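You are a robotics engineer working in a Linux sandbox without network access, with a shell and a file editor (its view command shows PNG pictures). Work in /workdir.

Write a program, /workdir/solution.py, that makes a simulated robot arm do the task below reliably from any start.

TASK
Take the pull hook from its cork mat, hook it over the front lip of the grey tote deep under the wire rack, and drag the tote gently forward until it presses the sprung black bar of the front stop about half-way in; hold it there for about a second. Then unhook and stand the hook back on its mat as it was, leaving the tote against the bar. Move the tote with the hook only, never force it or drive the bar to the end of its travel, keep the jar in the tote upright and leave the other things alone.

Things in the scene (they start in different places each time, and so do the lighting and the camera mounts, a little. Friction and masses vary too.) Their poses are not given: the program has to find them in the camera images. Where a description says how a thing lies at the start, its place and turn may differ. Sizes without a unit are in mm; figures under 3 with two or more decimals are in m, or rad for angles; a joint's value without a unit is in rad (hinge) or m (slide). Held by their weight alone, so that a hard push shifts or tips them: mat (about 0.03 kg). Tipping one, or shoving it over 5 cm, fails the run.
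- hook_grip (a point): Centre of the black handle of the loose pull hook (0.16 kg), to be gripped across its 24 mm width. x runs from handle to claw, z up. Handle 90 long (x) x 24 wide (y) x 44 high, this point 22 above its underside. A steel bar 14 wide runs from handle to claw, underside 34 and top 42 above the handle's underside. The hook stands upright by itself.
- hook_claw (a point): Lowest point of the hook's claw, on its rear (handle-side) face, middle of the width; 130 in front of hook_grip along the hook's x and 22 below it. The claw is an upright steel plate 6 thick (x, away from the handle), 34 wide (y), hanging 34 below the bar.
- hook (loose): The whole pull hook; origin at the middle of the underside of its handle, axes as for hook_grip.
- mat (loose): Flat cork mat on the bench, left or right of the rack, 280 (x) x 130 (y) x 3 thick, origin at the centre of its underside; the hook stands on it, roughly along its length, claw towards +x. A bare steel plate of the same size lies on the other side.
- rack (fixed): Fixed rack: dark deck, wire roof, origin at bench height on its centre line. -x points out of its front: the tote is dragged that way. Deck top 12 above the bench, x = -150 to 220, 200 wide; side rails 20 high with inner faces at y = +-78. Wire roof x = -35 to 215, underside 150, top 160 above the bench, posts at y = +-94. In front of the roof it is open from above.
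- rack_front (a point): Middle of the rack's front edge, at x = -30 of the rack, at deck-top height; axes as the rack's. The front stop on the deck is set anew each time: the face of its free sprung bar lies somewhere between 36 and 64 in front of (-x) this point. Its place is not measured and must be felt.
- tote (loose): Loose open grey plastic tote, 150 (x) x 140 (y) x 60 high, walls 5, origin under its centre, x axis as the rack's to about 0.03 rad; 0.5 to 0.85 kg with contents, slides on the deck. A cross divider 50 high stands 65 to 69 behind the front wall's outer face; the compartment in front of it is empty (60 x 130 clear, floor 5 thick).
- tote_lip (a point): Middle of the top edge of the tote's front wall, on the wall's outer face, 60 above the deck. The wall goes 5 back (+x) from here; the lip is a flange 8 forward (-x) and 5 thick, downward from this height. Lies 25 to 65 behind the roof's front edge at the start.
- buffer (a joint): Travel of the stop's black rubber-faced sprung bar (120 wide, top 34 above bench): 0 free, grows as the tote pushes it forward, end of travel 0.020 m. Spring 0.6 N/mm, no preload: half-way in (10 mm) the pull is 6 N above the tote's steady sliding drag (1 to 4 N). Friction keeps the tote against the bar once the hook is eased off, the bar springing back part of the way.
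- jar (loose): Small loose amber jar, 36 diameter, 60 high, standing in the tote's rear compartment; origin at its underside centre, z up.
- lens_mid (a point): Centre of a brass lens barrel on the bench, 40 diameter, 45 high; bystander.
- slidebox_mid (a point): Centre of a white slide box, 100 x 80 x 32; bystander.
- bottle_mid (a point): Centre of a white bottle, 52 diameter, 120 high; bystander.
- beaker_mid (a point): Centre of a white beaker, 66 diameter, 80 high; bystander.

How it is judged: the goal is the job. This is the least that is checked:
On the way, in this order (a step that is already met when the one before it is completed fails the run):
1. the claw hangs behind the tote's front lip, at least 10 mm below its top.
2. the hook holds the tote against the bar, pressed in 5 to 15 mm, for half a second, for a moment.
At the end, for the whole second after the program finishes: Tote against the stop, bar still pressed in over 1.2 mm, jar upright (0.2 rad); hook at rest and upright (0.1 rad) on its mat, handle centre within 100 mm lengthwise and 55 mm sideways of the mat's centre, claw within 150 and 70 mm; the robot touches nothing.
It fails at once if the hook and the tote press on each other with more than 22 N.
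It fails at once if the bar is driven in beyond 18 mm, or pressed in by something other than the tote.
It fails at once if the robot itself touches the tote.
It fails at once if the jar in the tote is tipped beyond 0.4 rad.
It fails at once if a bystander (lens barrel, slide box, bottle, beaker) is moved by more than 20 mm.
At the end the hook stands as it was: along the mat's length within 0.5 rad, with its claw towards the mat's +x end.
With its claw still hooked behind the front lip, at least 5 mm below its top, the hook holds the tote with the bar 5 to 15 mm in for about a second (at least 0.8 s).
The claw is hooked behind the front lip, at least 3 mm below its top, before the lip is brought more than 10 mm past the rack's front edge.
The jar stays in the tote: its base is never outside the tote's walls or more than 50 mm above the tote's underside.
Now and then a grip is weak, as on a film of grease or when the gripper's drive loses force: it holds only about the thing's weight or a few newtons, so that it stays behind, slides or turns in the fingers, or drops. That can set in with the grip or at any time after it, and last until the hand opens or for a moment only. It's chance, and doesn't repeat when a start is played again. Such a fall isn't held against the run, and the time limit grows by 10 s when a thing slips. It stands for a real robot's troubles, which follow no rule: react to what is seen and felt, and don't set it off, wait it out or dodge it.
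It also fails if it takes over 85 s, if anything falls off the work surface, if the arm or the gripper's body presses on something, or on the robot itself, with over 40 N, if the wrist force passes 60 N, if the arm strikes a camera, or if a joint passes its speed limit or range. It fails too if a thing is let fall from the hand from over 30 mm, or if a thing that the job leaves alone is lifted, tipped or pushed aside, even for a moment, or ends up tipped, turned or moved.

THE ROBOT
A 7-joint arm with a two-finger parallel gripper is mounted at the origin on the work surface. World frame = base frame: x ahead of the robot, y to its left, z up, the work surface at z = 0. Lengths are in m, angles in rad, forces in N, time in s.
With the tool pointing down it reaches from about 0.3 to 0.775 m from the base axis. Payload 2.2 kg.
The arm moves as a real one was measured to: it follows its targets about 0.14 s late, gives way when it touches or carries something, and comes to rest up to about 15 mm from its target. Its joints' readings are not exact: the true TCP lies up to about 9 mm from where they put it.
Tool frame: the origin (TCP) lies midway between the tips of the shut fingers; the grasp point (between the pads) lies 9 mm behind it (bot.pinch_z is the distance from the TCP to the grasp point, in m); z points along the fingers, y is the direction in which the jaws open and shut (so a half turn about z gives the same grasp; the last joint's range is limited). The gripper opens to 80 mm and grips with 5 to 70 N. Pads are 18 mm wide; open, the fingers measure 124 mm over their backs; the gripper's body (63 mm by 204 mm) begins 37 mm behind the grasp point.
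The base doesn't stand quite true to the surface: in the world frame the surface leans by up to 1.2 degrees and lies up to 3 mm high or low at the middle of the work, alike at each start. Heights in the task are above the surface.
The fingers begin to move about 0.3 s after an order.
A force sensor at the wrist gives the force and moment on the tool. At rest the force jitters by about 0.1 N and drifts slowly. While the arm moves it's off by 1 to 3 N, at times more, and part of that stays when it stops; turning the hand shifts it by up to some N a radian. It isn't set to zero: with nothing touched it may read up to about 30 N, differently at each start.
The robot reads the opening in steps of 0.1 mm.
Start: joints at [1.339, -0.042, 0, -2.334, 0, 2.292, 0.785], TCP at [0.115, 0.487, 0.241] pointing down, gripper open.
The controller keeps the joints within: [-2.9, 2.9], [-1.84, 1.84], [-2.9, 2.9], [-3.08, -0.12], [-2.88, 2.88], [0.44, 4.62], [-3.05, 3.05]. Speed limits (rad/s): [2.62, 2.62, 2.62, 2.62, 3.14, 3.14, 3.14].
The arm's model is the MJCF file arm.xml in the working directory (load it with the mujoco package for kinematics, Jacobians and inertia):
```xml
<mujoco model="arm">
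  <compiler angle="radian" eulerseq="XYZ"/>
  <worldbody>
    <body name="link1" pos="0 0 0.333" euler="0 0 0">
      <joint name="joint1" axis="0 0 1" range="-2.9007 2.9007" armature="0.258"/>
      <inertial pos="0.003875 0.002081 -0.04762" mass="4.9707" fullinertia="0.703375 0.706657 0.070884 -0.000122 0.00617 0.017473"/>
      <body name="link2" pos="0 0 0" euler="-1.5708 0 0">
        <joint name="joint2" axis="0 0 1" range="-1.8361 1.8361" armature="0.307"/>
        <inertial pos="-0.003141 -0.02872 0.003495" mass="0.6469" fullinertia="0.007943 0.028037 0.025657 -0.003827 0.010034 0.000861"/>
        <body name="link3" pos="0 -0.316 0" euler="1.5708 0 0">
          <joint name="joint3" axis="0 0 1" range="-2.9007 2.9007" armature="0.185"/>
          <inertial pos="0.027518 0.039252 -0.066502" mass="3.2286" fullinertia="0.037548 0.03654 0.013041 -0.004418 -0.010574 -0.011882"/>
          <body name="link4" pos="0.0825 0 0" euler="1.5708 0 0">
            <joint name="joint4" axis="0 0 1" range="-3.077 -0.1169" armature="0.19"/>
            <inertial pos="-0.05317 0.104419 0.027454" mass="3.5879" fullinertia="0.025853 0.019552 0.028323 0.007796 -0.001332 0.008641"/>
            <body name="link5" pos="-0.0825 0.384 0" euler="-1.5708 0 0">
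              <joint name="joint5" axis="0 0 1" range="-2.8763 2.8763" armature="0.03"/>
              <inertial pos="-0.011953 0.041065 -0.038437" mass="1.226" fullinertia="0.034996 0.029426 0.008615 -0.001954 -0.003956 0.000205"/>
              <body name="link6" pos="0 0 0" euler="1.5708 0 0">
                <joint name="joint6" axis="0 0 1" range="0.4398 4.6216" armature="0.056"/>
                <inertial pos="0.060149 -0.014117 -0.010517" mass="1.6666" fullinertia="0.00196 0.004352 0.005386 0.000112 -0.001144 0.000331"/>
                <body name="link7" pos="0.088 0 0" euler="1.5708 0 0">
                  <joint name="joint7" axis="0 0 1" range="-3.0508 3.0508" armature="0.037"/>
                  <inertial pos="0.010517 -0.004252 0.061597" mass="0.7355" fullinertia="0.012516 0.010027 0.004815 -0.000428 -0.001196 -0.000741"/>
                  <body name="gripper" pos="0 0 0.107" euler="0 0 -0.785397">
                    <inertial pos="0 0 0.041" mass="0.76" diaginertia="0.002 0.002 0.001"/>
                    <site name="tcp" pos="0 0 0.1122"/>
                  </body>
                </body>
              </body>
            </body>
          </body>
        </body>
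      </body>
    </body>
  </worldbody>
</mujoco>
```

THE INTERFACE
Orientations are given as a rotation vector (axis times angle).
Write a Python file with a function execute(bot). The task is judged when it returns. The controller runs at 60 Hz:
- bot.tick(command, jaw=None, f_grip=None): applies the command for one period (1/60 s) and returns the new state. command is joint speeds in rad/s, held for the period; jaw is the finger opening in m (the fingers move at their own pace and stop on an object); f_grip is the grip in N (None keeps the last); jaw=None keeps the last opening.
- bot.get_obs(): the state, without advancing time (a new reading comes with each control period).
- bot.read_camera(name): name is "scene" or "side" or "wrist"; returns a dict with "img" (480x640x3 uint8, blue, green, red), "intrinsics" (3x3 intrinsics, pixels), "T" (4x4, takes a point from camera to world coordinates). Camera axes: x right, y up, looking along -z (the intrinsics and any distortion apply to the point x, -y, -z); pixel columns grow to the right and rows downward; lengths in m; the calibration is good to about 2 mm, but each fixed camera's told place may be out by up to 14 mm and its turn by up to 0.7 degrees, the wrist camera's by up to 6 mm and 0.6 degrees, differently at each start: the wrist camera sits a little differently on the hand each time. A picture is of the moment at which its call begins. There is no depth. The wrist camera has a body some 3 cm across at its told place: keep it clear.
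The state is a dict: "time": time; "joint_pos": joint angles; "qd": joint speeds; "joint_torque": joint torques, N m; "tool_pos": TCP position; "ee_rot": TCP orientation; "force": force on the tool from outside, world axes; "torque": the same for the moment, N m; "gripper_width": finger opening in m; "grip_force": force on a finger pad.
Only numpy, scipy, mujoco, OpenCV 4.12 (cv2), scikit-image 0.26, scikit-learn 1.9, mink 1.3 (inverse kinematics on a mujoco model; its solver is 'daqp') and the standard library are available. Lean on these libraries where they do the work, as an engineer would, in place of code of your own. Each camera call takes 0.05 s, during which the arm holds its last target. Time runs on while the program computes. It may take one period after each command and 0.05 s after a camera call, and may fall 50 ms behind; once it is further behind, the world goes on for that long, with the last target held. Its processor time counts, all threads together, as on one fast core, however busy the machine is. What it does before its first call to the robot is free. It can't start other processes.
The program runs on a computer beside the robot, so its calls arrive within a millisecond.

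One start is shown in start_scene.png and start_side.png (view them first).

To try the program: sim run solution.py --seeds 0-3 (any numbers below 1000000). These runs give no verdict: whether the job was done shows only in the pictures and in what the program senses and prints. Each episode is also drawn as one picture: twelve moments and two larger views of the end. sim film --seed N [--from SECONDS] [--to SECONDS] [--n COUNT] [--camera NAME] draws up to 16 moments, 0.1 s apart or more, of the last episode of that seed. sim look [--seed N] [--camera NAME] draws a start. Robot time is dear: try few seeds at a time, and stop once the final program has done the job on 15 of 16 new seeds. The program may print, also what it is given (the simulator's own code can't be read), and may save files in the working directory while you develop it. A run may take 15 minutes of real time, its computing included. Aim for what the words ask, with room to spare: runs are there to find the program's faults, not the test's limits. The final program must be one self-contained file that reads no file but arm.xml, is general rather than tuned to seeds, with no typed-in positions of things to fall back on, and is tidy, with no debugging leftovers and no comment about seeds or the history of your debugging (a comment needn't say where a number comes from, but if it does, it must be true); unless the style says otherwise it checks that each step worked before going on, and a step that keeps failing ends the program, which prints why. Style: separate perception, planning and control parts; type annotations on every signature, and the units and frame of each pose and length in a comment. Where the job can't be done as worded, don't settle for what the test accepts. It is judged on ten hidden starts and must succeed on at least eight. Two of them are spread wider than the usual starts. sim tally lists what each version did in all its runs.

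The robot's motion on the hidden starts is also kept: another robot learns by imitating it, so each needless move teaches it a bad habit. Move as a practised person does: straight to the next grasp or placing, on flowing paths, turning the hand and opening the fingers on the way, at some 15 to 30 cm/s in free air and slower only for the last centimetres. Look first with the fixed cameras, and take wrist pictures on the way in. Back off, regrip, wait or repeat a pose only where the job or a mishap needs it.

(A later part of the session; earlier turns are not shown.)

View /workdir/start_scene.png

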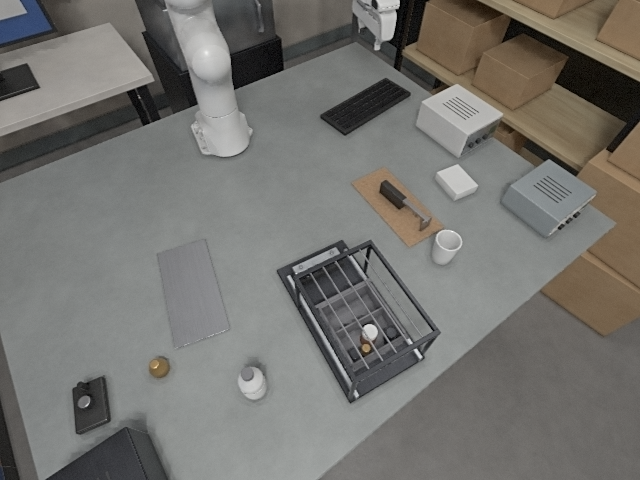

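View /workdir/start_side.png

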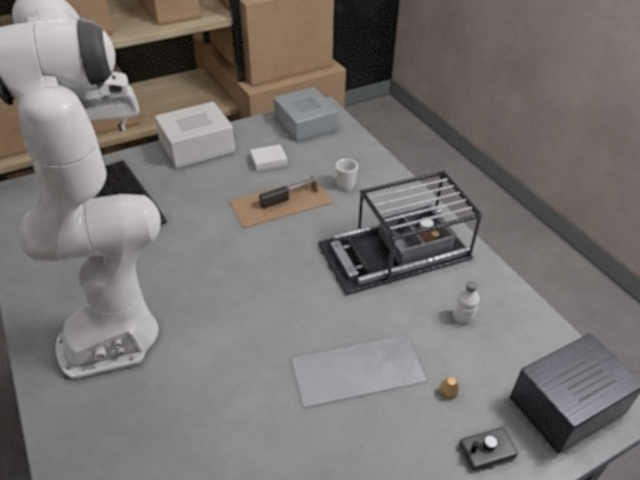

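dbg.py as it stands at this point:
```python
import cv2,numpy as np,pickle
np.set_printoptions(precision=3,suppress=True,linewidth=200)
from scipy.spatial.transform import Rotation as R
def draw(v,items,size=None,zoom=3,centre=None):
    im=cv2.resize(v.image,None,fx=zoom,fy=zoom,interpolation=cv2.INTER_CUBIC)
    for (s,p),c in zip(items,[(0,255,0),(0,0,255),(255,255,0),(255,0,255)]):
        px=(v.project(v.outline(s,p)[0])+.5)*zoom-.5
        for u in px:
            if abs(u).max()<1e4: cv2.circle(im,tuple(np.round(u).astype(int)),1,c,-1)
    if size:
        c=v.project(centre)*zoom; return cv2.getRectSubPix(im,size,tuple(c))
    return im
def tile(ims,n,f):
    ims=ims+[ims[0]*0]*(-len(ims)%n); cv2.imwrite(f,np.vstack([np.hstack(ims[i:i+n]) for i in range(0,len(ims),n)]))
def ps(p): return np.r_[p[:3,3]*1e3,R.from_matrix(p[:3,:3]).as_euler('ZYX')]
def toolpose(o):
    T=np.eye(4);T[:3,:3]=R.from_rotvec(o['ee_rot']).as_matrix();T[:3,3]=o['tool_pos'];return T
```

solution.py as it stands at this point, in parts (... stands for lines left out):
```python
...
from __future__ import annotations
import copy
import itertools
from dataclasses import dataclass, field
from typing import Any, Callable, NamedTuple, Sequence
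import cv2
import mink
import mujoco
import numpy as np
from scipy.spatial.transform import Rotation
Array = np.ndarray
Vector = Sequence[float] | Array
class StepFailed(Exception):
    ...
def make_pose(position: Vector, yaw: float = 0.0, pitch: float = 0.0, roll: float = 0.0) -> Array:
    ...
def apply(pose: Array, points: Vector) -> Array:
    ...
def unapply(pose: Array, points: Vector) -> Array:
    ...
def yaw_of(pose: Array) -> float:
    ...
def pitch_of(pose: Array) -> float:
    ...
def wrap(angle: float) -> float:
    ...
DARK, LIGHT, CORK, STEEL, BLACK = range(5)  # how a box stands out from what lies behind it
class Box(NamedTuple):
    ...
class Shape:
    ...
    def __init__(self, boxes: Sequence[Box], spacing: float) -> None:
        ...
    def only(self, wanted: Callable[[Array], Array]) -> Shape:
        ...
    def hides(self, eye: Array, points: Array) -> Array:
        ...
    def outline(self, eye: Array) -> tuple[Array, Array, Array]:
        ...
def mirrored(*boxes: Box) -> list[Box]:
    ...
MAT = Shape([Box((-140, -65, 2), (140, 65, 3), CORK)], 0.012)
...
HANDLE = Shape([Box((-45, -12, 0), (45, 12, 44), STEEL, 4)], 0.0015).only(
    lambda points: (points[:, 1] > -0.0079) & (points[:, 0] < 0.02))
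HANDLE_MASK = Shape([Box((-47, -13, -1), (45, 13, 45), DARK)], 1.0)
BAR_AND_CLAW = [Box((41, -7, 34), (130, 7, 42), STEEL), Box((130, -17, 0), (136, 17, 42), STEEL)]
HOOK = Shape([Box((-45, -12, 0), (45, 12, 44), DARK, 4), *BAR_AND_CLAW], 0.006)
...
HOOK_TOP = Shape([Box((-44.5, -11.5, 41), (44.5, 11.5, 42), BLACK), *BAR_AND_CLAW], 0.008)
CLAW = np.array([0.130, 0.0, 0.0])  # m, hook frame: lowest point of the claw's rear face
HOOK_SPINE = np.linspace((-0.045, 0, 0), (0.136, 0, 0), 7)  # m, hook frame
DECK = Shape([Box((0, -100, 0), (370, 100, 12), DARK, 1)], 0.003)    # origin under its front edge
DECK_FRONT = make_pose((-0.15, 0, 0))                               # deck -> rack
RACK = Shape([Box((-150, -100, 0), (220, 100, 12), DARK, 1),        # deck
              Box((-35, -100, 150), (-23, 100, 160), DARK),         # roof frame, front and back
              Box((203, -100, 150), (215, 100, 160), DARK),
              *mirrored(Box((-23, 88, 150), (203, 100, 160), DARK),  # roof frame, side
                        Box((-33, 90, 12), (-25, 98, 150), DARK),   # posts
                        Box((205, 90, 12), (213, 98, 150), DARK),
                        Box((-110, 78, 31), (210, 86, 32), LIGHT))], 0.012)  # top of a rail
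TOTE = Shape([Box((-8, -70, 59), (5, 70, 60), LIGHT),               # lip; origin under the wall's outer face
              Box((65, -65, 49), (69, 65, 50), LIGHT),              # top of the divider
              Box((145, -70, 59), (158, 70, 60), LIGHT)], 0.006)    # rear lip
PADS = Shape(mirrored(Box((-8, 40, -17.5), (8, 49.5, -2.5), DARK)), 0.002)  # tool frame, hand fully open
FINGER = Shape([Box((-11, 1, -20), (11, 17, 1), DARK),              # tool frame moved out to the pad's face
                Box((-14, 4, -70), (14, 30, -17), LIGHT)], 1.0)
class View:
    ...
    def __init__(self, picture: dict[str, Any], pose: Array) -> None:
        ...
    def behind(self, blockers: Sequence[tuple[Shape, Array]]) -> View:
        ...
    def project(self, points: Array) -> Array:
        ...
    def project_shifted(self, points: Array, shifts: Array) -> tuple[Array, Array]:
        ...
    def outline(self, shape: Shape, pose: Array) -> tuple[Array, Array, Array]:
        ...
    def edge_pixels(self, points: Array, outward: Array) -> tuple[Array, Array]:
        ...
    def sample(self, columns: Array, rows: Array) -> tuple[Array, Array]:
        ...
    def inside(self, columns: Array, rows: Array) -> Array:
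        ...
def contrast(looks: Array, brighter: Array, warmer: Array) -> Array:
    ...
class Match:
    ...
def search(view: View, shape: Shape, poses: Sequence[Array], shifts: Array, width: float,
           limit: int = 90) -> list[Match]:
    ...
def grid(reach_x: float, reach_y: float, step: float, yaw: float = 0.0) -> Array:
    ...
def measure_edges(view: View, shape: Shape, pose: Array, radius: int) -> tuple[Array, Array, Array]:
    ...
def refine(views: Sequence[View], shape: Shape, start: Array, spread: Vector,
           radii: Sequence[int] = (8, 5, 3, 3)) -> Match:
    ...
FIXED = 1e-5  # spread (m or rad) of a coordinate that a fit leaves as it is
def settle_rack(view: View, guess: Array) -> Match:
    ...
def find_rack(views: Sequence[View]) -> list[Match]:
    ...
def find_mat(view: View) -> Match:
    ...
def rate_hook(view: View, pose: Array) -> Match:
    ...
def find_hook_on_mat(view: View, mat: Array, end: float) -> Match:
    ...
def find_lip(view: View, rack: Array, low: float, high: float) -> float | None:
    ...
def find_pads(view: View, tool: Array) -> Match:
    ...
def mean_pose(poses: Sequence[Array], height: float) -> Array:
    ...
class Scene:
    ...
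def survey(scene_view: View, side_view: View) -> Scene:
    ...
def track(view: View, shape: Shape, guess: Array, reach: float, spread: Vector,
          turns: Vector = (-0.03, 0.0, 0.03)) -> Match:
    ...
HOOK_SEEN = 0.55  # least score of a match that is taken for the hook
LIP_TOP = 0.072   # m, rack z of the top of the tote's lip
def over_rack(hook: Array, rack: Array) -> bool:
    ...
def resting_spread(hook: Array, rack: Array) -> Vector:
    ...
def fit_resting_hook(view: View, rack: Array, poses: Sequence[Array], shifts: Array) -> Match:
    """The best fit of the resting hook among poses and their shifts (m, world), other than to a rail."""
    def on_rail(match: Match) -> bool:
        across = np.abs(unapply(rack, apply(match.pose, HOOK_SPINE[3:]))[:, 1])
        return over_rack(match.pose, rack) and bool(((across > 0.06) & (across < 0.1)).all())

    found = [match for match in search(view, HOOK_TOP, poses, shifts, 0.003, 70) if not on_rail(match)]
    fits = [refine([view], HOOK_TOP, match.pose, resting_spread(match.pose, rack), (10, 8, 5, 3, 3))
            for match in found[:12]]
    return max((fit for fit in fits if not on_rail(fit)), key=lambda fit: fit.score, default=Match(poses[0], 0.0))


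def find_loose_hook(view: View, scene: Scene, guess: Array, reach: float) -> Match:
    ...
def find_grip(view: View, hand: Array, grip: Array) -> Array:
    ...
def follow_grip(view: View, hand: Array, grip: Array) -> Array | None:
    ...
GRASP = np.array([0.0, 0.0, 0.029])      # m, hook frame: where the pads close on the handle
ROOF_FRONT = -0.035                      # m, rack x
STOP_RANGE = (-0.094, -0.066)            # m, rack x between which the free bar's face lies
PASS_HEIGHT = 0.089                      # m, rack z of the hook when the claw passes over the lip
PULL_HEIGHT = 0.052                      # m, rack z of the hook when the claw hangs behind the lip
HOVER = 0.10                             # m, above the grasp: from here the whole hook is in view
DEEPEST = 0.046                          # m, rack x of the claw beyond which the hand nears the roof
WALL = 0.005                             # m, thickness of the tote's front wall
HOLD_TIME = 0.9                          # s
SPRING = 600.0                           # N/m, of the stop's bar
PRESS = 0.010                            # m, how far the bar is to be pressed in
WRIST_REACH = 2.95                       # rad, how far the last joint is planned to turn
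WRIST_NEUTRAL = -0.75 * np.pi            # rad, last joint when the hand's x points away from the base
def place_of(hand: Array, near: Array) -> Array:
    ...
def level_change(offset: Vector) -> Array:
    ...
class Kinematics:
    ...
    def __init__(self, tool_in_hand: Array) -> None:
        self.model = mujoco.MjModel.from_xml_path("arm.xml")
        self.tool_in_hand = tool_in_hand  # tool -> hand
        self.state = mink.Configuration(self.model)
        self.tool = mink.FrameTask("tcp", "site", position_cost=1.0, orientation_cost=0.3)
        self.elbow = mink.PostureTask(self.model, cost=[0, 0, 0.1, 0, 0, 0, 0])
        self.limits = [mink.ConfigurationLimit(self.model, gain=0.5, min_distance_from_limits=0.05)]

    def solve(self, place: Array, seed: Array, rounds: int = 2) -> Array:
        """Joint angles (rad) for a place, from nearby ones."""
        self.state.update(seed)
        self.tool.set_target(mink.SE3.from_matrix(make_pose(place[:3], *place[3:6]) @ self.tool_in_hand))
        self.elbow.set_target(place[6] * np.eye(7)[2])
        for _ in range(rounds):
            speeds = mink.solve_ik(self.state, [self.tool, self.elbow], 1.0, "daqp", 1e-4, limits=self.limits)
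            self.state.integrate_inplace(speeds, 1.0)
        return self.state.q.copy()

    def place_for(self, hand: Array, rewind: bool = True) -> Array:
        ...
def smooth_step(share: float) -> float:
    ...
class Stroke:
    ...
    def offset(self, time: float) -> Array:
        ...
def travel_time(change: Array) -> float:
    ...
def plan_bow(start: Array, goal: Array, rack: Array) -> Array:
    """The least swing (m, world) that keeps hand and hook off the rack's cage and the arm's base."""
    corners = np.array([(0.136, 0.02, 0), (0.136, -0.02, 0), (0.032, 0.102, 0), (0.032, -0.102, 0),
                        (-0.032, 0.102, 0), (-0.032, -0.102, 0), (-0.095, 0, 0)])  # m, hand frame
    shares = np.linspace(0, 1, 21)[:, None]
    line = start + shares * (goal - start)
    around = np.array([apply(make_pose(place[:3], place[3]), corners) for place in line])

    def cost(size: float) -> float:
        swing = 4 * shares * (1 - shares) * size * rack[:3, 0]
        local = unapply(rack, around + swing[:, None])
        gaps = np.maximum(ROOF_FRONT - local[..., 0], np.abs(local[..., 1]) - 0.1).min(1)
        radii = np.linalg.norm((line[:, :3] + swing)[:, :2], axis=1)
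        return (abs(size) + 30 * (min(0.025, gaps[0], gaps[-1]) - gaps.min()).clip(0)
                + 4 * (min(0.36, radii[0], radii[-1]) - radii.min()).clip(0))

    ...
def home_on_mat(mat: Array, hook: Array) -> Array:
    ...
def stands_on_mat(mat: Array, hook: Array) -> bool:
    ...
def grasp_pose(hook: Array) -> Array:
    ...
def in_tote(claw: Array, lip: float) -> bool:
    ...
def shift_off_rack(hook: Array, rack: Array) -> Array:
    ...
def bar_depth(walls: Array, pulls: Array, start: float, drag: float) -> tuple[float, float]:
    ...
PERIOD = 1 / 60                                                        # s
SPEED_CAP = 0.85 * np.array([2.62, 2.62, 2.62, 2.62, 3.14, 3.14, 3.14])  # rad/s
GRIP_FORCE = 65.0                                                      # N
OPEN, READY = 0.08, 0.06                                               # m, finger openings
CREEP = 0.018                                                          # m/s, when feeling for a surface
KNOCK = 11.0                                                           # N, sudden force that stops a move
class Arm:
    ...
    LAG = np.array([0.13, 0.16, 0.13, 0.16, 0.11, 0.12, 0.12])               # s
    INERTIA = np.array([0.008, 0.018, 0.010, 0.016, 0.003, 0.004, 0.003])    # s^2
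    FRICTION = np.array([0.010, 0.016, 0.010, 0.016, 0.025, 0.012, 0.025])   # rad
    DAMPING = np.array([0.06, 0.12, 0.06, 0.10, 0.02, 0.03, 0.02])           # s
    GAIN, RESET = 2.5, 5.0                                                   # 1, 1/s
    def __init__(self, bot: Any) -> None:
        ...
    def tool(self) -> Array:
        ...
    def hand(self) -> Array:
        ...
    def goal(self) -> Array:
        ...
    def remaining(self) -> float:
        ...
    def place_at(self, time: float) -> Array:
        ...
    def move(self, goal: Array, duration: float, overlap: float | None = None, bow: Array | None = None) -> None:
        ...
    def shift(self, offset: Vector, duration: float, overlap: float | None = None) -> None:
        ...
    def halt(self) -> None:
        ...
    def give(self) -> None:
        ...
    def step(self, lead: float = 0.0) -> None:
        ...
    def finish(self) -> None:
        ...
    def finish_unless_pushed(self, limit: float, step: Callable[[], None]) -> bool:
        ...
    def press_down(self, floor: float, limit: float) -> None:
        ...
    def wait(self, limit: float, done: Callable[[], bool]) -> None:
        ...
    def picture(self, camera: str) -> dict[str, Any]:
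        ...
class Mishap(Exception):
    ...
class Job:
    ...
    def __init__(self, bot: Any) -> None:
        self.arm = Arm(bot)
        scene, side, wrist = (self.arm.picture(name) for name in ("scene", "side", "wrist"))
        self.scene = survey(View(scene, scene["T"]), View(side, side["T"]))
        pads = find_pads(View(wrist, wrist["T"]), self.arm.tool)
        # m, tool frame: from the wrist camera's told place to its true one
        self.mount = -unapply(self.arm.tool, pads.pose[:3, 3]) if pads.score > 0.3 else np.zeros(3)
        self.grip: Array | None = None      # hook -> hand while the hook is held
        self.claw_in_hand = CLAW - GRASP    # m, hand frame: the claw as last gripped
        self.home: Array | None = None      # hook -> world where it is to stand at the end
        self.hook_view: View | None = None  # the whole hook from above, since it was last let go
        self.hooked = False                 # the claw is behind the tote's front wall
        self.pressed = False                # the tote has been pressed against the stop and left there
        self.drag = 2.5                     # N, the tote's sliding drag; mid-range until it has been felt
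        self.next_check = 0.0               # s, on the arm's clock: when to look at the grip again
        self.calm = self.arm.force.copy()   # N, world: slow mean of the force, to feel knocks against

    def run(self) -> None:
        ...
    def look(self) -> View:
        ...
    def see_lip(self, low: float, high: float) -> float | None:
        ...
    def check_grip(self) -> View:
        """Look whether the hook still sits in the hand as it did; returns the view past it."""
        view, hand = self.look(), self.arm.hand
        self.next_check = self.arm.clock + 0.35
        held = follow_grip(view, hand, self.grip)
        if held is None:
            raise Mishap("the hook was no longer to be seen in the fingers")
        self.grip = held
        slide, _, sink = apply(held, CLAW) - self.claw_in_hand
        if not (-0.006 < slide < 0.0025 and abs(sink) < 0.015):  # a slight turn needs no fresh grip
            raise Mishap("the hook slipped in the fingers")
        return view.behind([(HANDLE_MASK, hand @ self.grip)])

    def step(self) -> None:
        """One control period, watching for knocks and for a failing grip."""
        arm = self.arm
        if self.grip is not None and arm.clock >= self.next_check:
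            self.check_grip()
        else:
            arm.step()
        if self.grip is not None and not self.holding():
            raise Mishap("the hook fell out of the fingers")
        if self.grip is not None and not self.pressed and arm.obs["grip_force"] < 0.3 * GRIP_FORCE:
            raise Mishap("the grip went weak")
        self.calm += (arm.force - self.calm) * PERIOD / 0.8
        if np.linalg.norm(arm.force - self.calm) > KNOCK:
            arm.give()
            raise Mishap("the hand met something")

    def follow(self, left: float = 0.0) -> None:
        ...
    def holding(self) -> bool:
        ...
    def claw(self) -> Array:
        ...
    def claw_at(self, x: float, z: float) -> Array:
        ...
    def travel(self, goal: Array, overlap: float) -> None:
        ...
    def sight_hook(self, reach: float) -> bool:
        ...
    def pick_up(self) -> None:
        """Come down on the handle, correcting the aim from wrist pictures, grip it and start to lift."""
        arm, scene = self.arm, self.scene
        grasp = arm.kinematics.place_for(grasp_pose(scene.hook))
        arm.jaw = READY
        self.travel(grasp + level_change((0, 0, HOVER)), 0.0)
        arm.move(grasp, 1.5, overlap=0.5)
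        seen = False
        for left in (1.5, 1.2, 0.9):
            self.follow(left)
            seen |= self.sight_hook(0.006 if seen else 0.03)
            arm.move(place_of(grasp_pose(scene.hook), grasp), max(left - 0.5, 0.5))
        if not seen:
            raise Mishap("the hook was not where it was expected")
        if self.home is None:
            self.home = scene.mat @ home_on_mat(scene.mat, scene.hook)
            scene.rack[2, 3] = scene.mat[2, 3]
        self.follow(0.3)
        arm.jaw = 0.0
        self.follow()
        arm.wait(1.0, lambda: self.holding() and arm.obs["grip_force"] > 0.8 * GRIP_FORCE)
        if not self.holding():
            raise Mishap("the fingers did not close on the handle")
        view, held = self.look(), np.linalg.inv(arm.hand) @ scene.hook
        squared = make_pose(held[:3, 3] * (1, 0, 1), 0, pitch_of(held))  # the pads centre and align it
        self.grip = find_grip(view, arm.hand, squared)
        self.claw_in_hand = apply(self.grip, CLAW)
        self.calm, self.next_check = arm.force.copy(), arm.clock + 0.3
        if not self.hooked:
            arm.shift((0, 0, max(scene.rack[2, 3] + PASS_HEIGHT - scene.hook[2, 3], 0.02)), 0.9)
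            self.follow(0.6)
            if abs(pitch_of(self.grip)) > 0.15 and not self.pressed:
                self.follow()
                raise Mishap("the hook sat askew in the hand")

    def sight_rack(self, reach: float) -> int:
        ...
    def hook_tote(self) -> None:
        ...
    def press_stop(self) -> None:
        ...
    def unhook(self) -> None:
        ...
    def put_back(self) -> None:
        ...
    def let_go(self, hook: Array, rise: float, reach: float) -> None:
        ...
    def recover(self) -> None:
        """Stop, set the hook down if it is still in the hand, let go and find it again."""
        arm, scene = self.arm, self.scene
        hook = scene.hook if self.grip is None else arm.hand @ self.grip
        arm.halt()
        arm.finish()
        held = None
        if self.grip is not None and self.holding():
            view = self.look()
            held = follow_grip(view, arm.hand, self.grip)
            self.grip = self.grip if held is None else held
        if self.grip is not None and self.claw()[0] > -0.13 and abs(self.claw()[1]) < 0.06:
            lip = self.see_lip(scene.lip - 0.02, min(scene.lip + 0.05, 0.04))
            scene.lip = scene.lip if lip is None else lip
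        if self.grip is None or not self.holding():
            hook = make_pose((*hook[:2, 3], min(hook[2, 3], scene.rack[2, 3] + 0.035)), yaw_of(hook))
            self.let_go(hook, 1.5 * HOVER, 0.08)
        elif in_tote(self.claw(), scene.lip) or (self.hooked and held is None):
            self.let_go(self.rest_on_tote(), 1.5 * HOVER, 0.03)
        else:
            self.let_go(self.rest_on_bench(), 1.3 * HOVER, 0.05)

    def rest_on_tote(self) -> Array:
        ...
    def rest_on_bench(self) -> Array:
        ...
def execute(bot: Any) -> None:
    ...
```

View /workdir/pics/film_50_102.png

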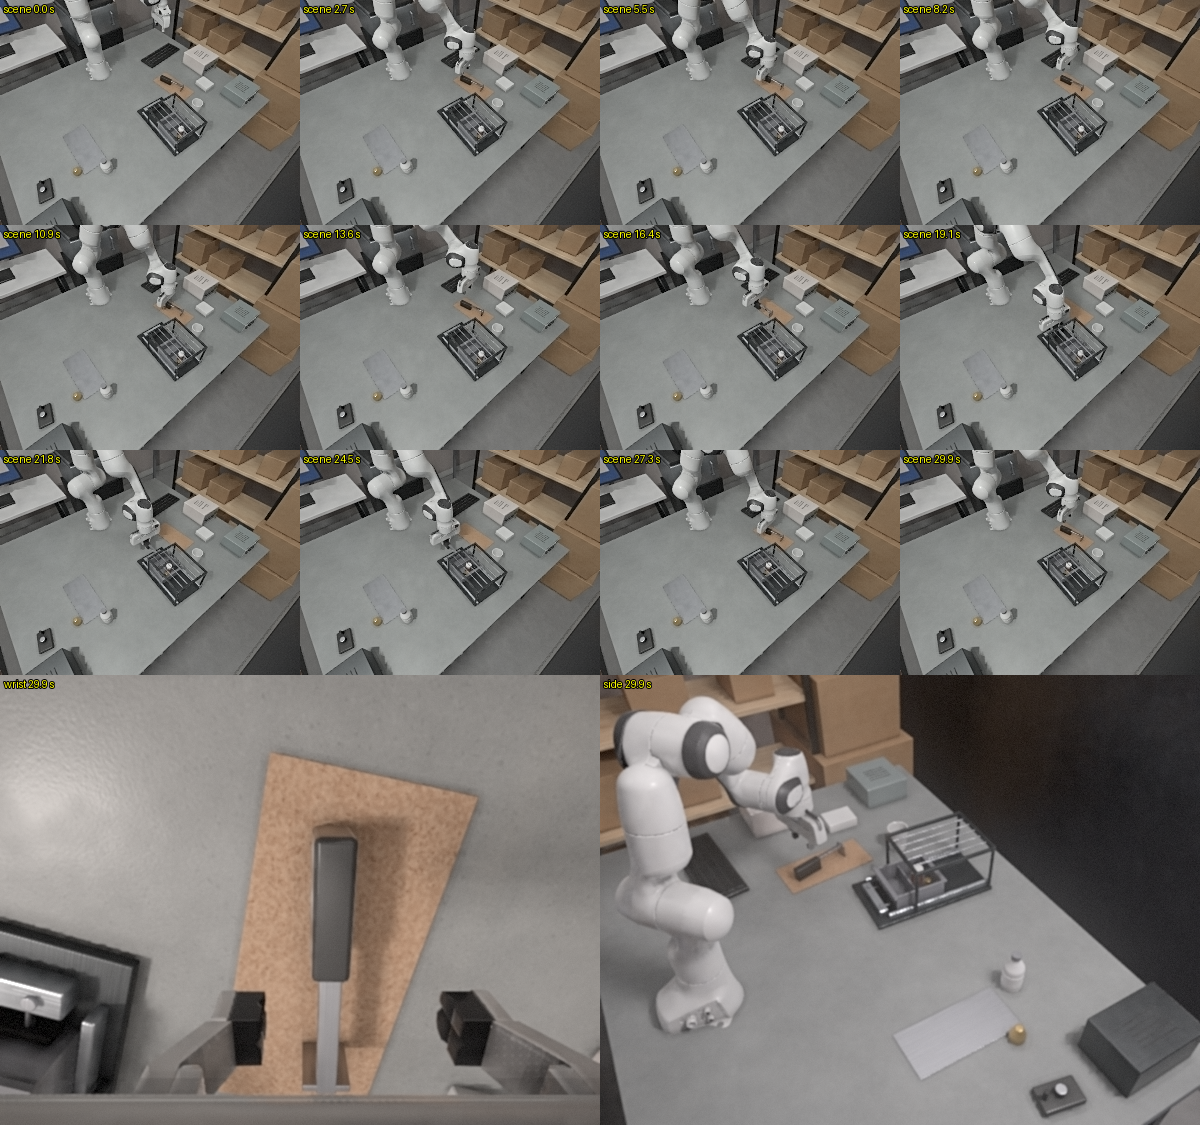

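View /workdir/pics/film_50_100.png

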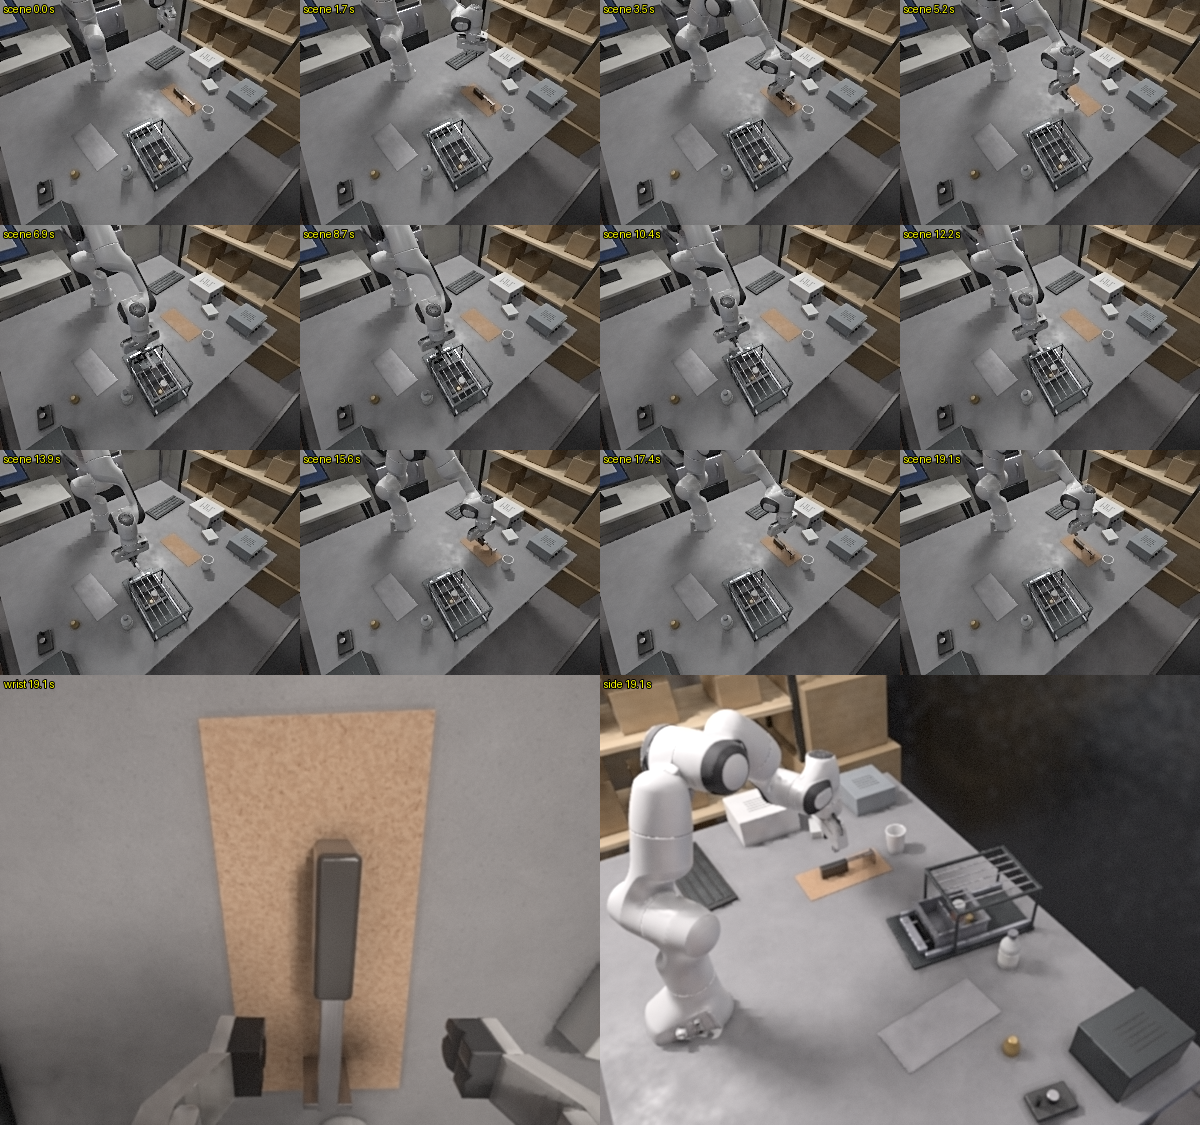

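```bash
cd /workdir && python - <<'E'
from dbg import *
for k in (912,8,0,4,10,2,5):
    log,_=pickle.load(open(f'data/run{k}.pkl','rb'))
    g=np.array([l['grip_force'] for l in log]);t=np.array([l['time'] for l in log]);j=np.array([l['jaw'] for l in log]);w=np.array([l['gripper_width'] for l in log])
    i=np.flatnonzero((g[1:]<50)&(g[:-1]>=50)&(j[1:]==0))
    print(k,[(round(t[a],2),g[a-2:a+120:8].round(0),(w[a-2:a+120:40]*1e3).round(1)) for a in i])
E
sim run solution.py --seeds 104-109 | grep -v drawn
```

```text
912 [(np.float64(3.9), array([65., 65., 65., 65., 65., 65., 65., 65., 65., 65., 65., 65., 65., 65., 65., 65.]), array([23.6, 23.6, 23.6, 23.6]))]
8 [(np.float64(6.31), array([65., 65., 65., 65., 65., 65., 65., 65., 65., 65., 65., 65., 65., 65., 65., 65.]), array([23.6, 23.6, 23.6, 23.6]))]
0 []
4 []
10 []
2 []
5 []
seed 104: ran (21.62 s, 0.51 s of it while the program computed)
  peaks (forces smoothed over 0.04 s; joint_speed as a share of its limit): {'wrist_N': 9.08, 'joint_speed': 0.74}
  printed:
    Held the tote against the bar with 8.3 N; its sliding drag was 3.4 N.
    Done: the hook stands on its mat again.
seed 105: ran (21.2 s, 0.5 s of it while the program computed)
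  peaks (forces smoothed over 0.04 s; joint_speed as a share of its limit): {'wrist_N': 9.75, 'joint_speed': 0.73}
  printed:
    Held the tote against the bar with 9.4 N; its sliding drag was 3.6 N.
    Done: the hook stands on its mat again.
seed 106: ran (20.43 s, 0.5 s of it while the program computed)
  peaks (forces smoothed over 0.04 s; joint_speed as a share of its limit): {'wrist_N': 9.19, 'joint_speed': 0.72}
  printed:
    Held the tote against the bar with 8.7 N; its sliding drag was 3.4 N.
    Done: the hook stands on its mat again.
seed 107: ran (18.28 s, 0.52 s of it while the program computed)
  peaks (forces smoothed over 0.04 s; joint_speed as a share of its limit): {'wrist_N': 9.38, 'joint_speed': 0.82}
  printed:
    Held the tote against the bar with 8.4 N; its sliding drag was 3.4 N.
    Done: the hook stands on its mat again.
seed 108: ran (21.32 s, 0.46 s of it while the program computed)
  peaks (forces smoothed over 0.04 s; joint_speed as a share of its limit): {'wrist_N': 9.44, 'joint_speed': 0.72}
  printed:
    Held the tote against the bar with 9.3 N; its sliding drag was 4.0 N.
    Done: the hook stands on its mat again.
seed 109: ran (21.0 s, 0.43 s of it while the program computed)
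  peaks (forces smoothed over 0.04 s; joint_speed as a share of its limit): {'wrist_N': 9.84, 'joint_speed': 0.74}
  printed:
    Held the tote against the bar with 9.4 N; its sliding drag was 4.0 N.
    Done: the hook stands on its mat again.
6 run
```

```bash
cd /workdir && python - <<'E'
from dbg import *
import glob
for f in sorted(glob.glob('data/run*.pkl')):
    try: log,_=pickle.load(open(f,'rb'))
    except Exception: continue
    g=np.array([l['grip_force'] for l in log]);t=np.array([l['time'] for l in log]);j=np.array([l['jaw'] for l in log]);w=np.array([l['gripper_width'] for l in log])
    for a in np.flatnonzero((g[1:]<50)&(g[:-1]>=50)&(j[1:]==0)):
        print(f,t[a-1:a+10].round(2),g[a-1:a+10].round(0),(w[a-1:a+10]*1e3).round(1),[log[a+i]['fn'][1] for i in (0,1,2)],sep='\n  ')
E
```

```text
data/run8.pkl
  [6.29 6.31 6.32 6.34 6.36 6.38 6.39 6.41 6.42 6.44 6.46]
  [65. 65. 37. 21. 15. 13. 65. 65. 65. 65. 65.]
  [23.6 23.6 23.8 23.9 23.9 23.9 23.6 23.6 23.6 23.6 23.6]
  ['step', 'step', 'step']
data/run905.pkl
  [5.52 5.53 5.55 5.57 5.58 5.6  5.62 5.63 5.65 5.67 5.68]
  [65. 65. 37. 23. 18. 16. 15. 65. 65. 65. 65.]
  [23.6 23.6 23.8 23.9 23.9 23.9 23.9 23.6 23.6 23.6 23.6]
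  ['step', 'step', 'step']
data/run912.pkl
  [3.88 3.9  3.92 3.93 3.95 3.97 3.98 4.   4.02 4.03 4.05]
  [65. 65. 49. 29. 22. 20. 19. 65. 65. 65. 65.]
  [23.6 23.6 23.8 23.9 23.9 23.9 23.9 23.6 23.6 23.6 23.6]
  ['step', 'step', 'step']
```

```bash
cd /workdir && python - <<'E'
q=open('part3.py').read()
q=q.replace('''        if self.grip is not None and not self.pressed and arm.obs["grip_force"] < 0.3 * GRIP_FORCE:
            raise Mishap("the grip went weak")
''','''        if self.grip is None or arm.obs["grip_force"] > 0.4 * GRIP_FORCE:
            self.last_firm = arm.clock
        elif arm.clock - self.last_firm > 0.25 and not self.pressed:
            raise Mishap("the grip was too weak to pull with")
        else:  # look soon whether the hook has moved
            self.next_check = min(self.next_check, arm.clock + 0.1)
''')
q=q.replace('''        self.calm = self.arm.force.copy()   # N''','''        self.last_firm = 0.0                # s, on the arm's clock: when the grip's force was last in order
        self.calm = self.arm.force.copy()   # N''')
q=q.replace("self.calm, self.next_check = arm.force.copy(), arm.clock + 0.3","self.calm, self.last_firm, self.next_check = arm.force.copy(), arm.clock, arm.clock + 0.3")
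q=q.replace('''        slide, _, sink = apply(held, CLAW) - self.claw_in_hand
        if not (-0.006 < slide < 0.0025 and abs(sink) < 0.015):  # a slight turn needs no fresh grip''','''        slide, _, rise = apply(held, CLAW) - self.claw_in_hand  # m, hand frame
        if not (-0.006 < slide < 0.0025 and -0.015 < rise < 0.009):  # a slight turn needs no fresh grip''')
q=q.replace('''        held = None
        if self.grip is not None and self.holding():''','''        held: Array | None = None
        if self.grip is not None and self.holding():''')
open('part3.py','w').write(q)
p=open('part2.py').read()
p=p.replace("place: Array, seed: Array, rounds","place: Array, near: Array, rounds").replace("self.state.update(seed)","self.state.update(near)")
p=p.replace('''    def on_rail(match: Match) -> bool:
''','''    def on_rail(match: Match) -> bool:
        """Whether the matched bar runs along one of the rack's rails, which look much like it."""
''')
p=p.replace('''    def cost(size: float) -> float:
''','''    def cost(size: float) -> float:
        """The price of a swing of a size (m, along the rack's x): its length, and any lack of clearance."""
''')
open('part2.py','w').write(p)
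E
cat part1.py part2.py part3.py > solution.py; awk 'length>120{print FNR}' solution.py; sed -n '/^class Job/,$p' solution.py
```

```text
class Job:
    """Runs the steps in order, checking each, and takes a fresh grip after a mishap."""

    def __init__(self, bot: Any) -> None:
        self.arm = Arm(bot)
        scene, side, wrist = (self.arm.picture(name) for name in ("scene", "side", "wrist"))
        self.scene = survey(View(scene, scene["T"]), View(side, side["T"]))
        pads = find_pads(View(wrist, wrist["T"]), self.arm.tool)
        # m, tool frame: from the wrist camera's told place to its true one
        self.mount = -unapply(self.arm.tool, pads.pose[:3, 3]) if pads.score > 0.3 else np.zeros(3)
        self.grip: Array | None = None      # hook -> hand while the hook is held
        self.claw_in_hand = CLAW - GRASP    # m, hand frame: the claw as last gripped
        self.home: Array | None = None      # hook -> world where it is to stand at the end
        self.hook_view: View | None = None  # the whole hook from above, since it was last let go
        self.hooked = False                 # the claw is behind the tote's front wall
        self.pressed = False                # the tote has been pressed against the stop and left there
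        self.drag = 2.5                     # N, the tote's sliding drag; mid-range until it has been felt
        self.next_check = 0.0               # s, on the arm's clock: when to look at the grip again
        self.last_firm = 0.0                # s, on the arm's clock: when the grip's force was last in order
        self.calm = self.arm.force.copy()   # N, world: slow mean of the force, to feel knocks against

    def run(self) -> None:
        """Do what is left of the job until the hook is seen standing on its mat."""
        for _ in range(7):
            try:
                if self.grip is None:
                    self.pick_up()
                if not self.pressed:
                    if not self.hooked:
                        self.hook_tote()
                    self.press_stop()
                    self.unhook()
                self.put_back()
            except Mishap as mishap:
                print(f"At {self.arm.obs['time']:.1f} s {mishap}.")
                self.recover()
            if self.pressed and self.grip is None and stands_on_mat(self.scene.mat, self.scene.hook):
                print("Done: the hook stands on its mat again.")
                return
        raise StepFailed("too many mishaps in a row")

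    # ---- sensing on the move ----

    def look(self) -> View:
        """A wrist picture, with the camera's place corrected and the fingers masked."""
        picture, tool = self.arm.picture("wrist"), self.arm.tool
        half_open = make_pose((0, self.arm.obs["gripper_width"] / 2, 0))
        view = View(picture, make_pose(tool[:3, :3] @ self.mount) @ picture["T"])
        return view.behind([(FINGER, tool @ make_pose((0, 0, 0), turn) @ half_open) for turn in (0, np.pi)])

    def see_lip(self, low: float, high: float) -> float | None:
        """Rack x (m) of the tote's front wall between two bounds, from the scene camera."""
        picture = self.arm.picture("scene")
        return find_lip(View(picture, picture["T"]), self.scene.rack_seen, low, high)

    def check_grip(self) -> View:
        """Look whether the hook still sits in the hand as it did; returns the view past it."""
        view, hand = self.look(), self.arm.hand
        self.next_check = self.arm.clock + 0.35
        held = follow_grip(view, hand, self.grip)
        if held is None:
            raise Mishap("the hook was no longer to be seen in the fingers")
        self.grip = held
        slide, _, rise = apply(held, CLAW) - self.claw_in_hand  # m, hand frame
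        if not (-0.006 < slide < 0.0025 and -0.015 < rise < 0.009):  # a slight turn needs no fresh grip
            raise Mishap("the hook slipped in the fingers")
        return view.behind([(HANDLE_MASK, hand @ self.grip)])

    def step(self) -> None:
        """One control period, watching for knocks and for a failing grip."""
        arm = self.arm
        if self.grip is not None and arm.clock >= self.next_check:
            self.check_grip()
        else:
            arm.step()
        if self.grip is not None and not self.holding():
            raise Mishap("the hook fell out of the fingers")
        if self.grip is None or arm.obs["grip_force"] > 0.4 * GRIP_FORCE:
            self.last_firm = arm.clock
        elif arm.clock - self.last_firm > 0.25 and not self.pressed:
            raise Mishap("the grip was too weak to pull with")
        else:  # look soon whether the hook has moved
            self.next_check = min(self.next_check, arm.clock + 0.1)
        self.calm += (arm.force - self.calm) * PERIOD / 0.8
        if np.linalg.norm(arm.force - self.calm) > KNOCK:
            arm.give()
            raise Mishap("the hand met something")

    def follow(self, left: float = 0.0) -> None:
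        """Go on, watchfully, until the planned strokes have only left (s) to run."""
        while self.arm.remaining > left:
            self.step()

    def holding(self) -> bool:
        """Whether the fingers are shut on something as wide as the handle."""
        return bool(0.021 < self.arm.obs["gripper_width"] < 0.028)

    def claw(self) -> Array:
        """The held hook's claw (m, rack frame)."""
        return unapply(self.scene.rack, apply(self.arm.hand @ self.grip, CLAW))

    # ---- places ----

    def claw_at(self, x: float, z: float) -> Array:
        """The place that holds the hook level, its claw at x and z (m, rack frame) on the centre line."""
        hook = self.scene.rack @ make_pose((x, 0, z) - CLAW)
        return self.arm.kinematics.place_for(hook @ np.linalg.inv(self.grip), rewind=False)

    def travel(self, goal: Array, overlap: float) -> None:
        """Plan a stroke through free air to a place, overlapping the last by overlap (s)."""
        start = self.arm.goal
        self.arm.move(goal, travel_time(goal - start), overlap, plan_bow(start, goal, self.scene.rack))

    # ---- steps ----

    def sight_hook(self, reach: float) -> bool:
        """Improve the resting hook's pose, off by up to reach (m), from a wrist picture."""
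        scene, view = self.scene, self.look()
        if self.hook_view is not None:
            hook = refine([self.hook_view, view], HOOK_TOP, scene.hook, resting_spread(scene.hook, scene.rack))
        else:  # still as at the start: the mat gives its height and tilt
            mat = track(view, MAT, scene.mat, reach, (0.02, 0.02, 0.008, 0.015, 0.015, 0.05))
            if mat.score < 0.4:
                return False
            scene.mat, scene.hook = mat.pose, mat.pose @ np.linalg.inv(scene.mat) @ scene.hook
            hook = track(view, HOOK_TOP, scene.hook, min(reach, 0.018), (0.01, 0.01, FIXED, FIXED, FIXED, 0.1),
                         np.linspace(-3, 3, 7) * reach)
        if hook.score > HOOK_SEEN:
            scene.hook = hook.pose
        return hook.score > HOOK_SEEN

    def pick_up(self) -> None:
        """Come down on the handle, correcting the aim from wrist pictures, grip it and start to lift."""
        arm, scene = self.arm, self.scene
        grasp = arm.kinematics.place_for(grasp_pose(scene.hook))
        arm.jaw = READY
        self.travel(grasp + level_change((0, 0, HOVER)), 0.0)
        arm.move(grasp, 1.5, overlap=0.5)
        seen = False
        for left in (1.5, 1.2, 0.9):
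            self.follow(left)
            seen |= self.sight_hook(0.006 if seen else 0.03)
            arm.move(place_of(grasp_pose(scene.hook), grasp), max(left - 0.5, 0.5))
        if not seen:
            raise Mishap("the hook was not where it was expected")
        if self.home is None:
            self.home = scene.mat @ home_on_mat(scene.mat, scene.hook)
            scene.rack[2, 3] = scene.mat[2, 3]
        self.follow(0.3)
        arm.jaw = 0.0
        self.follow()
        arm.wait(1.0, lambda: self.holding() and arm.obs["grip_force"] > 0.8 * GRIP_FORCE)
        if not self.holding():
            raise Mishap("the fingers did not close on the handle")
        view, held = self.look(), np.linalg.inv(arm.hand) @ scene.hook
        squared = make_pose(held[:3, 3] * (1, 0, 1), 0, pitch_of(held))  # the pads centre and align it
        self.grip = find_grip(view, arm.hand, squared)
        self.claw_in_hand = apply(self.grip, CLAW)
        self.calm, self.last_firm, self.next_check = arm.force.copy(), arm.clock, arm.clock + 0.3
        if not self.hooked:
            arm.shift((0, 0, max(scene.rack[2, 3] + PASS_HEIGHT - scene.hook[2, 3], 0.02)), 0.9)
            self.follow(0.6)
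            if abs(pitch_of(self.grip)) > 0.15 and not self.pressed:
                self.follow()
                raise Mishap("the hook sat askew in the hand")

    def sight_rack(self, reach: float) -> int:
        """Improve the rack's pose, off by up to reach (m), from a wrist picture of its deck.

        Returns how many of the deck's sides were seen: it takes both to tell its height.
        """
        view, guess = self.check_grip(), self.scene.rack @ DECK_FRONT
        for sides, height_spread in ((2, 0.005), (1, FIXED)):
            deck = track(view, DECK, guess, reach, (0.02, 0.02, height_spread, 0.005, 0.005, 0.02))
            points = view.outline(DECK, deck.pose)[0]
            across = unapply(deck.pose, points[view.inside(*view.project(points).T)])[:, 1]
            if deck.score > 0.6 and sum(int((side * across > 0.098).sum() >= 6) for side in (-1, 1)) >= sides:
                self.scene.rack = deck.pose @ np.linalg.inv(DECK_FRONT)
                return sides
        return 0

    def hook_tote(self) -> None:
        """Carry the hook to the rack, in under the roof, and let its claw down behind the lip."""
        arm, scene = self.arm, self.scene
        outside = min(ROOF_FRONT - 0.04, scene.lip + 0.02)  # m, rack x of the claw
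        inside = min(scene.lip + 0.026, DEEPEST)
        self.travel(self.claw_at(outside, PASS_HEIGHT), 0.6)
        for left in (0.5, 0.3, 0.0):
            self.follow(left)
            sides = self.sight_rack(0.03)
            if sides:
                break
        else:
            raise Mishap("the rack's deck was not where it was expected")
        arm.move(self.claw_at(outside, PASS_HEIGHT), 0.55)
        arm.move(self.claw_at(inside, PASS_HEIGHT), 1.2, overlap=0.45)
        for left in (1.0, 0.8, 0.6):
            self.follow(left)
            sides = max(sides, self.sight_rack(0.006 if sides == 2 else 0.012))
            arm.move(self.claw_at(inside, PASS_HEIGHT), 0.55)
        for _ in range(3):
            self.follow(0.25)
            arm.move(self.claw_at(inside, PULL_HEIGHT), 0.9)
            self.follow(0.65)
            if not arm.finish_unless_pushed(4.5, self.step) or self.claw()[2] < PULL_HEIGHT + 0.006:
                self.hooked = True
                return
            on_lip = self.claw()[2] > LIP_TOP - 0.005  # otherwise it met the divider, which is lower
            arm.move(self.claw_at(inside, PASS_HEIGHT), 0.6)
            inside = min(inside + (0.014 if on_lip else -0.02), DEEPEST + 0.006)
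            scene.lip = inside - 0.026
            arm.move(self.claw_at(inside, PASS_HEIGHT), 0.6, overlap=0.2)
        raise StepFailed("the claw keeps landing on the tote's rim")

    def press_stop(self) -> None:
        """Drag the tote until the spring is felt, press the bar half-way in and hold it there."""
        arm, scene = self.arm, self.scene
        inward, start = scene.rack[:3, 0], scene.lip
        if self.claw()[2] < PULL_HEIGHT - 0.005 or pitch_of(arm.hand @ self.grip) < -0.08:  # as it lay on the lip
            arm.move(self.claw_at(self.claw()[0] + 0.005, PULL_HEIGHT), 1.2)
            self.follow()
        slack = float(arm.force @ inward)
        walls, pulls, depth = [], [], 0.0
        while depth < PRESS - 0.0025:
            wall = float(self.claw()[0]) - WALL
            scene.lip = min(scene.lip, wall)
            walls.append(wall)
            pulls.append(float(arm.obs["force"] @ inward) - slack)
            if wall < STOP_RANGE[1] + 0.008:
                depth, self.drag = bar_depth(np.array(walls), np.array(pulls), start, self.drag)
            if wall < STOP_RANGE[0] - PRESS - 0.012:
                raise Mishap("the stop's spring was not felt")
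            if np.mean(pulls[-6:]) > 13:
                arm.give()
                raise Mishap("the tote stuck")
            speed = 0.05 if wall > STOP_RANGE[1] + 0.03 else 0.022
            arm.velocity += 0.12 * (-speed * inward - arm.velocity)
            self.step()
        arm.halt()
        ahead = (arm.hand[:3, 3] - arm.goal[:3]) @ inward
        arm.shift(inward * (ahead + depth - PRESS - 0.001), 0.35)  # the loaded arm trails by about 1 mm
        self.follow()
        arm.shift((0, 0, 0), HOLD_TIME)
        self.follow()
        pull = float(arm.force @ inward) - slack
        if pull < SPRING * PRESS / 2:
            raise Mishap("the pull on the tote was lost")
        self.check_grip()
        print(f"Held the tote against the bar with {pull:.1f} N; its sliding drag was {self.drag:.1f} N.")
        scene.lip = wall + depth - self.drag / SPRING

    def unhook(self) -> None:
        """Ease off, so that friction keeps the tote against the bar, and lift the claw out."""
        arm, scene = self.arm, self.scene
        arm.shift(scene.rack[:3, 0] * (PRESS + 0.006), 1.1)
        arm.shift((0, 0, PASS_HEIGHT - PULL_HEIGHT + 0.003), 0.7, overlap=0.25)
        self.follow(0.4)
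        lip = self.see_lip(scene.lip - 0.02, scene.lip + 0.04)
        self.follow(0.25)
        self.check_grip()
        self.hooked = False
        if lip is not None and lip > scene.lip + 0.018:
            scene.lip = lip
            raise Mishap("the tote did not stay at the stop")
        self.pressed = True

    def put_back(self) -> None:
        """Stand the hook on its mat, let go, rise clear and look at the result."""
        arm = self.arm
        stand = arm.kinematics.place_for(self.home @ np.linalg.inv(self.grip))
        self.travel(stand + level_change((0, 0, arm.goal[2] - stand[2])), 0.3)
        arm.move(stand + level_change((0, 0, 0.006)), 1.2, overlap=0.55)
        self.follow(0.2)
        sag = abs(pitch_of(arm.hand @ self.grip) - pitch_of(self.home))
        arm.press_down(stand[2] - 0.004, 3.0 if sag < 0.04 else 8.0)
        self.let_go(self.home, HOVER, 0.025)

    def let_go(self, hook: Array, rise: float, reach: float) -> None:
        """Open the hand, go up by rise (m) and find the hook, expected within reach (m) of a pose."""
        arm, scene = self.arm, self.scene
        self.grip, arm.jaw = None, READY
        arm.wait(1.2, lambda: arm.obs["gripper_width"] > 0.036)
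        for rise, reach in ((rise, reach), (0.2, 0.12)):
            lookout = place_of(grasp_pose(hook), arm.goal) + level_change((0, 0, rise))
            lookout[2] = max(lookout[2], arm.goal[2])
            arm.shift((0, 0, lookout[2] - arm.goal[2]), 0.5 + 4 * (lookout[2] - arm.goal[2]))
            if np.linalg.norm((lookout - arm.goal)[:4]) > 0.02 or abs(arm.goal[4]) > 0.1:
                self.travel(lookout, 0.5)
            arm.finish()
            self.hook_view = self.look()
            found = find_loose_hook(self.hook_view, scene, hook, reach)
            if found.score > HOOK_SEEN:
                break
            if self.hooked:  # it may have stayed behind on the tote
                hook = scene.rack @ make_pose((scene.lip + 0.01, 0, 0.035) - CLAW)
        else:
            raise StepFailed("the hook is not to be seen standing upright; it may have fallen over")
        scene.hook = found.pose
        self.hooked = in_tote(unapply(scene.rack, apply(found.pose, CLAW)), scene.lip)
        self.pressed &= not self.hooked

    # ---- after a mishap ----

    def recover(self) -> None:
        """Stop, set the hook down if it is still in the hand, let go and find it again."""
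        arm, scene = self.arm, self.scene
        hook = scene.hook if self.grip is None else arm.hand @ self.grip
        arm.halt()
        arm.finish()
        held: Array | None = None
        if self.grip is not None and self.holding():
            view = self.look()
            held = follow_grip(view, arm.hand, self.grip)
            self.grip = self.grip if held is None else held
        if self.grip is not None and self.claw()[0] > -0.13 and abs(self.claw()[1]) < 0.06:
            lip = self.see_lip(scene.lip - 0.02, min(scene.lip + 0.05, 0.04))
            scene.lip = scene.lip if lip is None else lip
        if self.grip is None or not self.holding():
            hook = make_pose((*hook[:2, 3], min(hook[2, 3], scene.rack[2, 3] + 0.035)), yaw_of(hook))
            self.let_go(hook, 1.5 * HOVER, 0.08)
        elif in_tote(self.claw(), scene.lip) or (self.hooked and held is None):
            self.let_go(self.rest_on_tote(), 1.5 * HOVER, 0.03)
        else:
            self.let_go(self.rest_on_bench(), 1.3 * HOVER, 0.05)

    def rest_on_tote(self) -> Array:
        """Lower the hand until the bar lies on the lip and the handle is borne; returns the hook's pose."""
        arm, scene = self.arm, self.scene
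        if scene.lip < STOP_RANGE[1] + 0.005 and arm.hand[2, 3] - scene.rack[2, 3] > 0.07:  # ease off the spring
            arm.shift(scene.rack[:3, 0] * 0.008, 0.7)
            arm.finish()
        arm.press_down(scene.rack[2, 3] + GRASP[2] + 0.006, 9.0)
        return arm.hand @ make_pose((self.grip[0, 3] + GRASP[2] * np.sin(pitch_of(self.grip)), 0, -GRASP[2]))

    def rest_on_bench(self) -> Array:
        """Stand the hook on its mat if that is near, else on the nearest bare bench; returns its pose."""
        arm, scene = self.arm, self.scene
        spot = make_pose((*arm.hand[:2, 3], scene.mat[2, 3]), yaw_of(arm.hand))
        if np.linalg.norm(spot[:2, 3] - self.home[:2, 3]) < 0.12 and abs(wrap(yaw_of(spot) - yaw_of(self.home))) < 0.8:
            spot = self.home
        elif over_rack(spot, scene.rack):
            spot = make_pose(shift_off_rack(spot, scene.rack)) @ spot
            claw = self.claw()
            clear = LIP_TOP + 0.012 if claw[0] > scene.lip - 0.02 else 0.055  # m, rack z: over tote or stop
            arm.shift((0, 0, max(clear - claw[2], 0.0)), 0.6)
        stand = place_of(grasp_pose(spot), arm.goal)
        short, _, low = CLAW - GRASP - apply(self.grip, CLAW)  # m: a claw that hangs low swings out as it lands
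        touch = stand + level_change(spot[:3, 0] * max(short, 0.0) + (0, 0, max(low, 0.0) + 0.008))
        across = touch + level_change((0, 0, arm.goal[2] - touch[2]))
        if np.linalg.norm((across - arm.goal)[:2]) > 0.04:
            arm.move(across, travel_time(across - arm.goal), overlap=0.2)
        arm.move(touch, 0.9, overlap=0.2)
        if not arm.finish_unless_pushed(9.0, arm.step) and low > 0.012:
            arm.move(stand + level_change((0, 0, 0.01)), 0.5 + low / 0.05)
            arm.finish_unless_pushed(9.0, arm.step)
        arm.press_down(stand[2] - 0.005, 7.0)
        return make_pose((*arm.hand[:2, 3], spot[2, 3]), yaw_of(spot))


def execute(bot: Any) -> None:
    """Do the job; if a step keeps failing, stop and say why."""
    try:
        Job(bot).run()
    except StepFailed as failure:
        print(f"Stopped: {failure}.")
```

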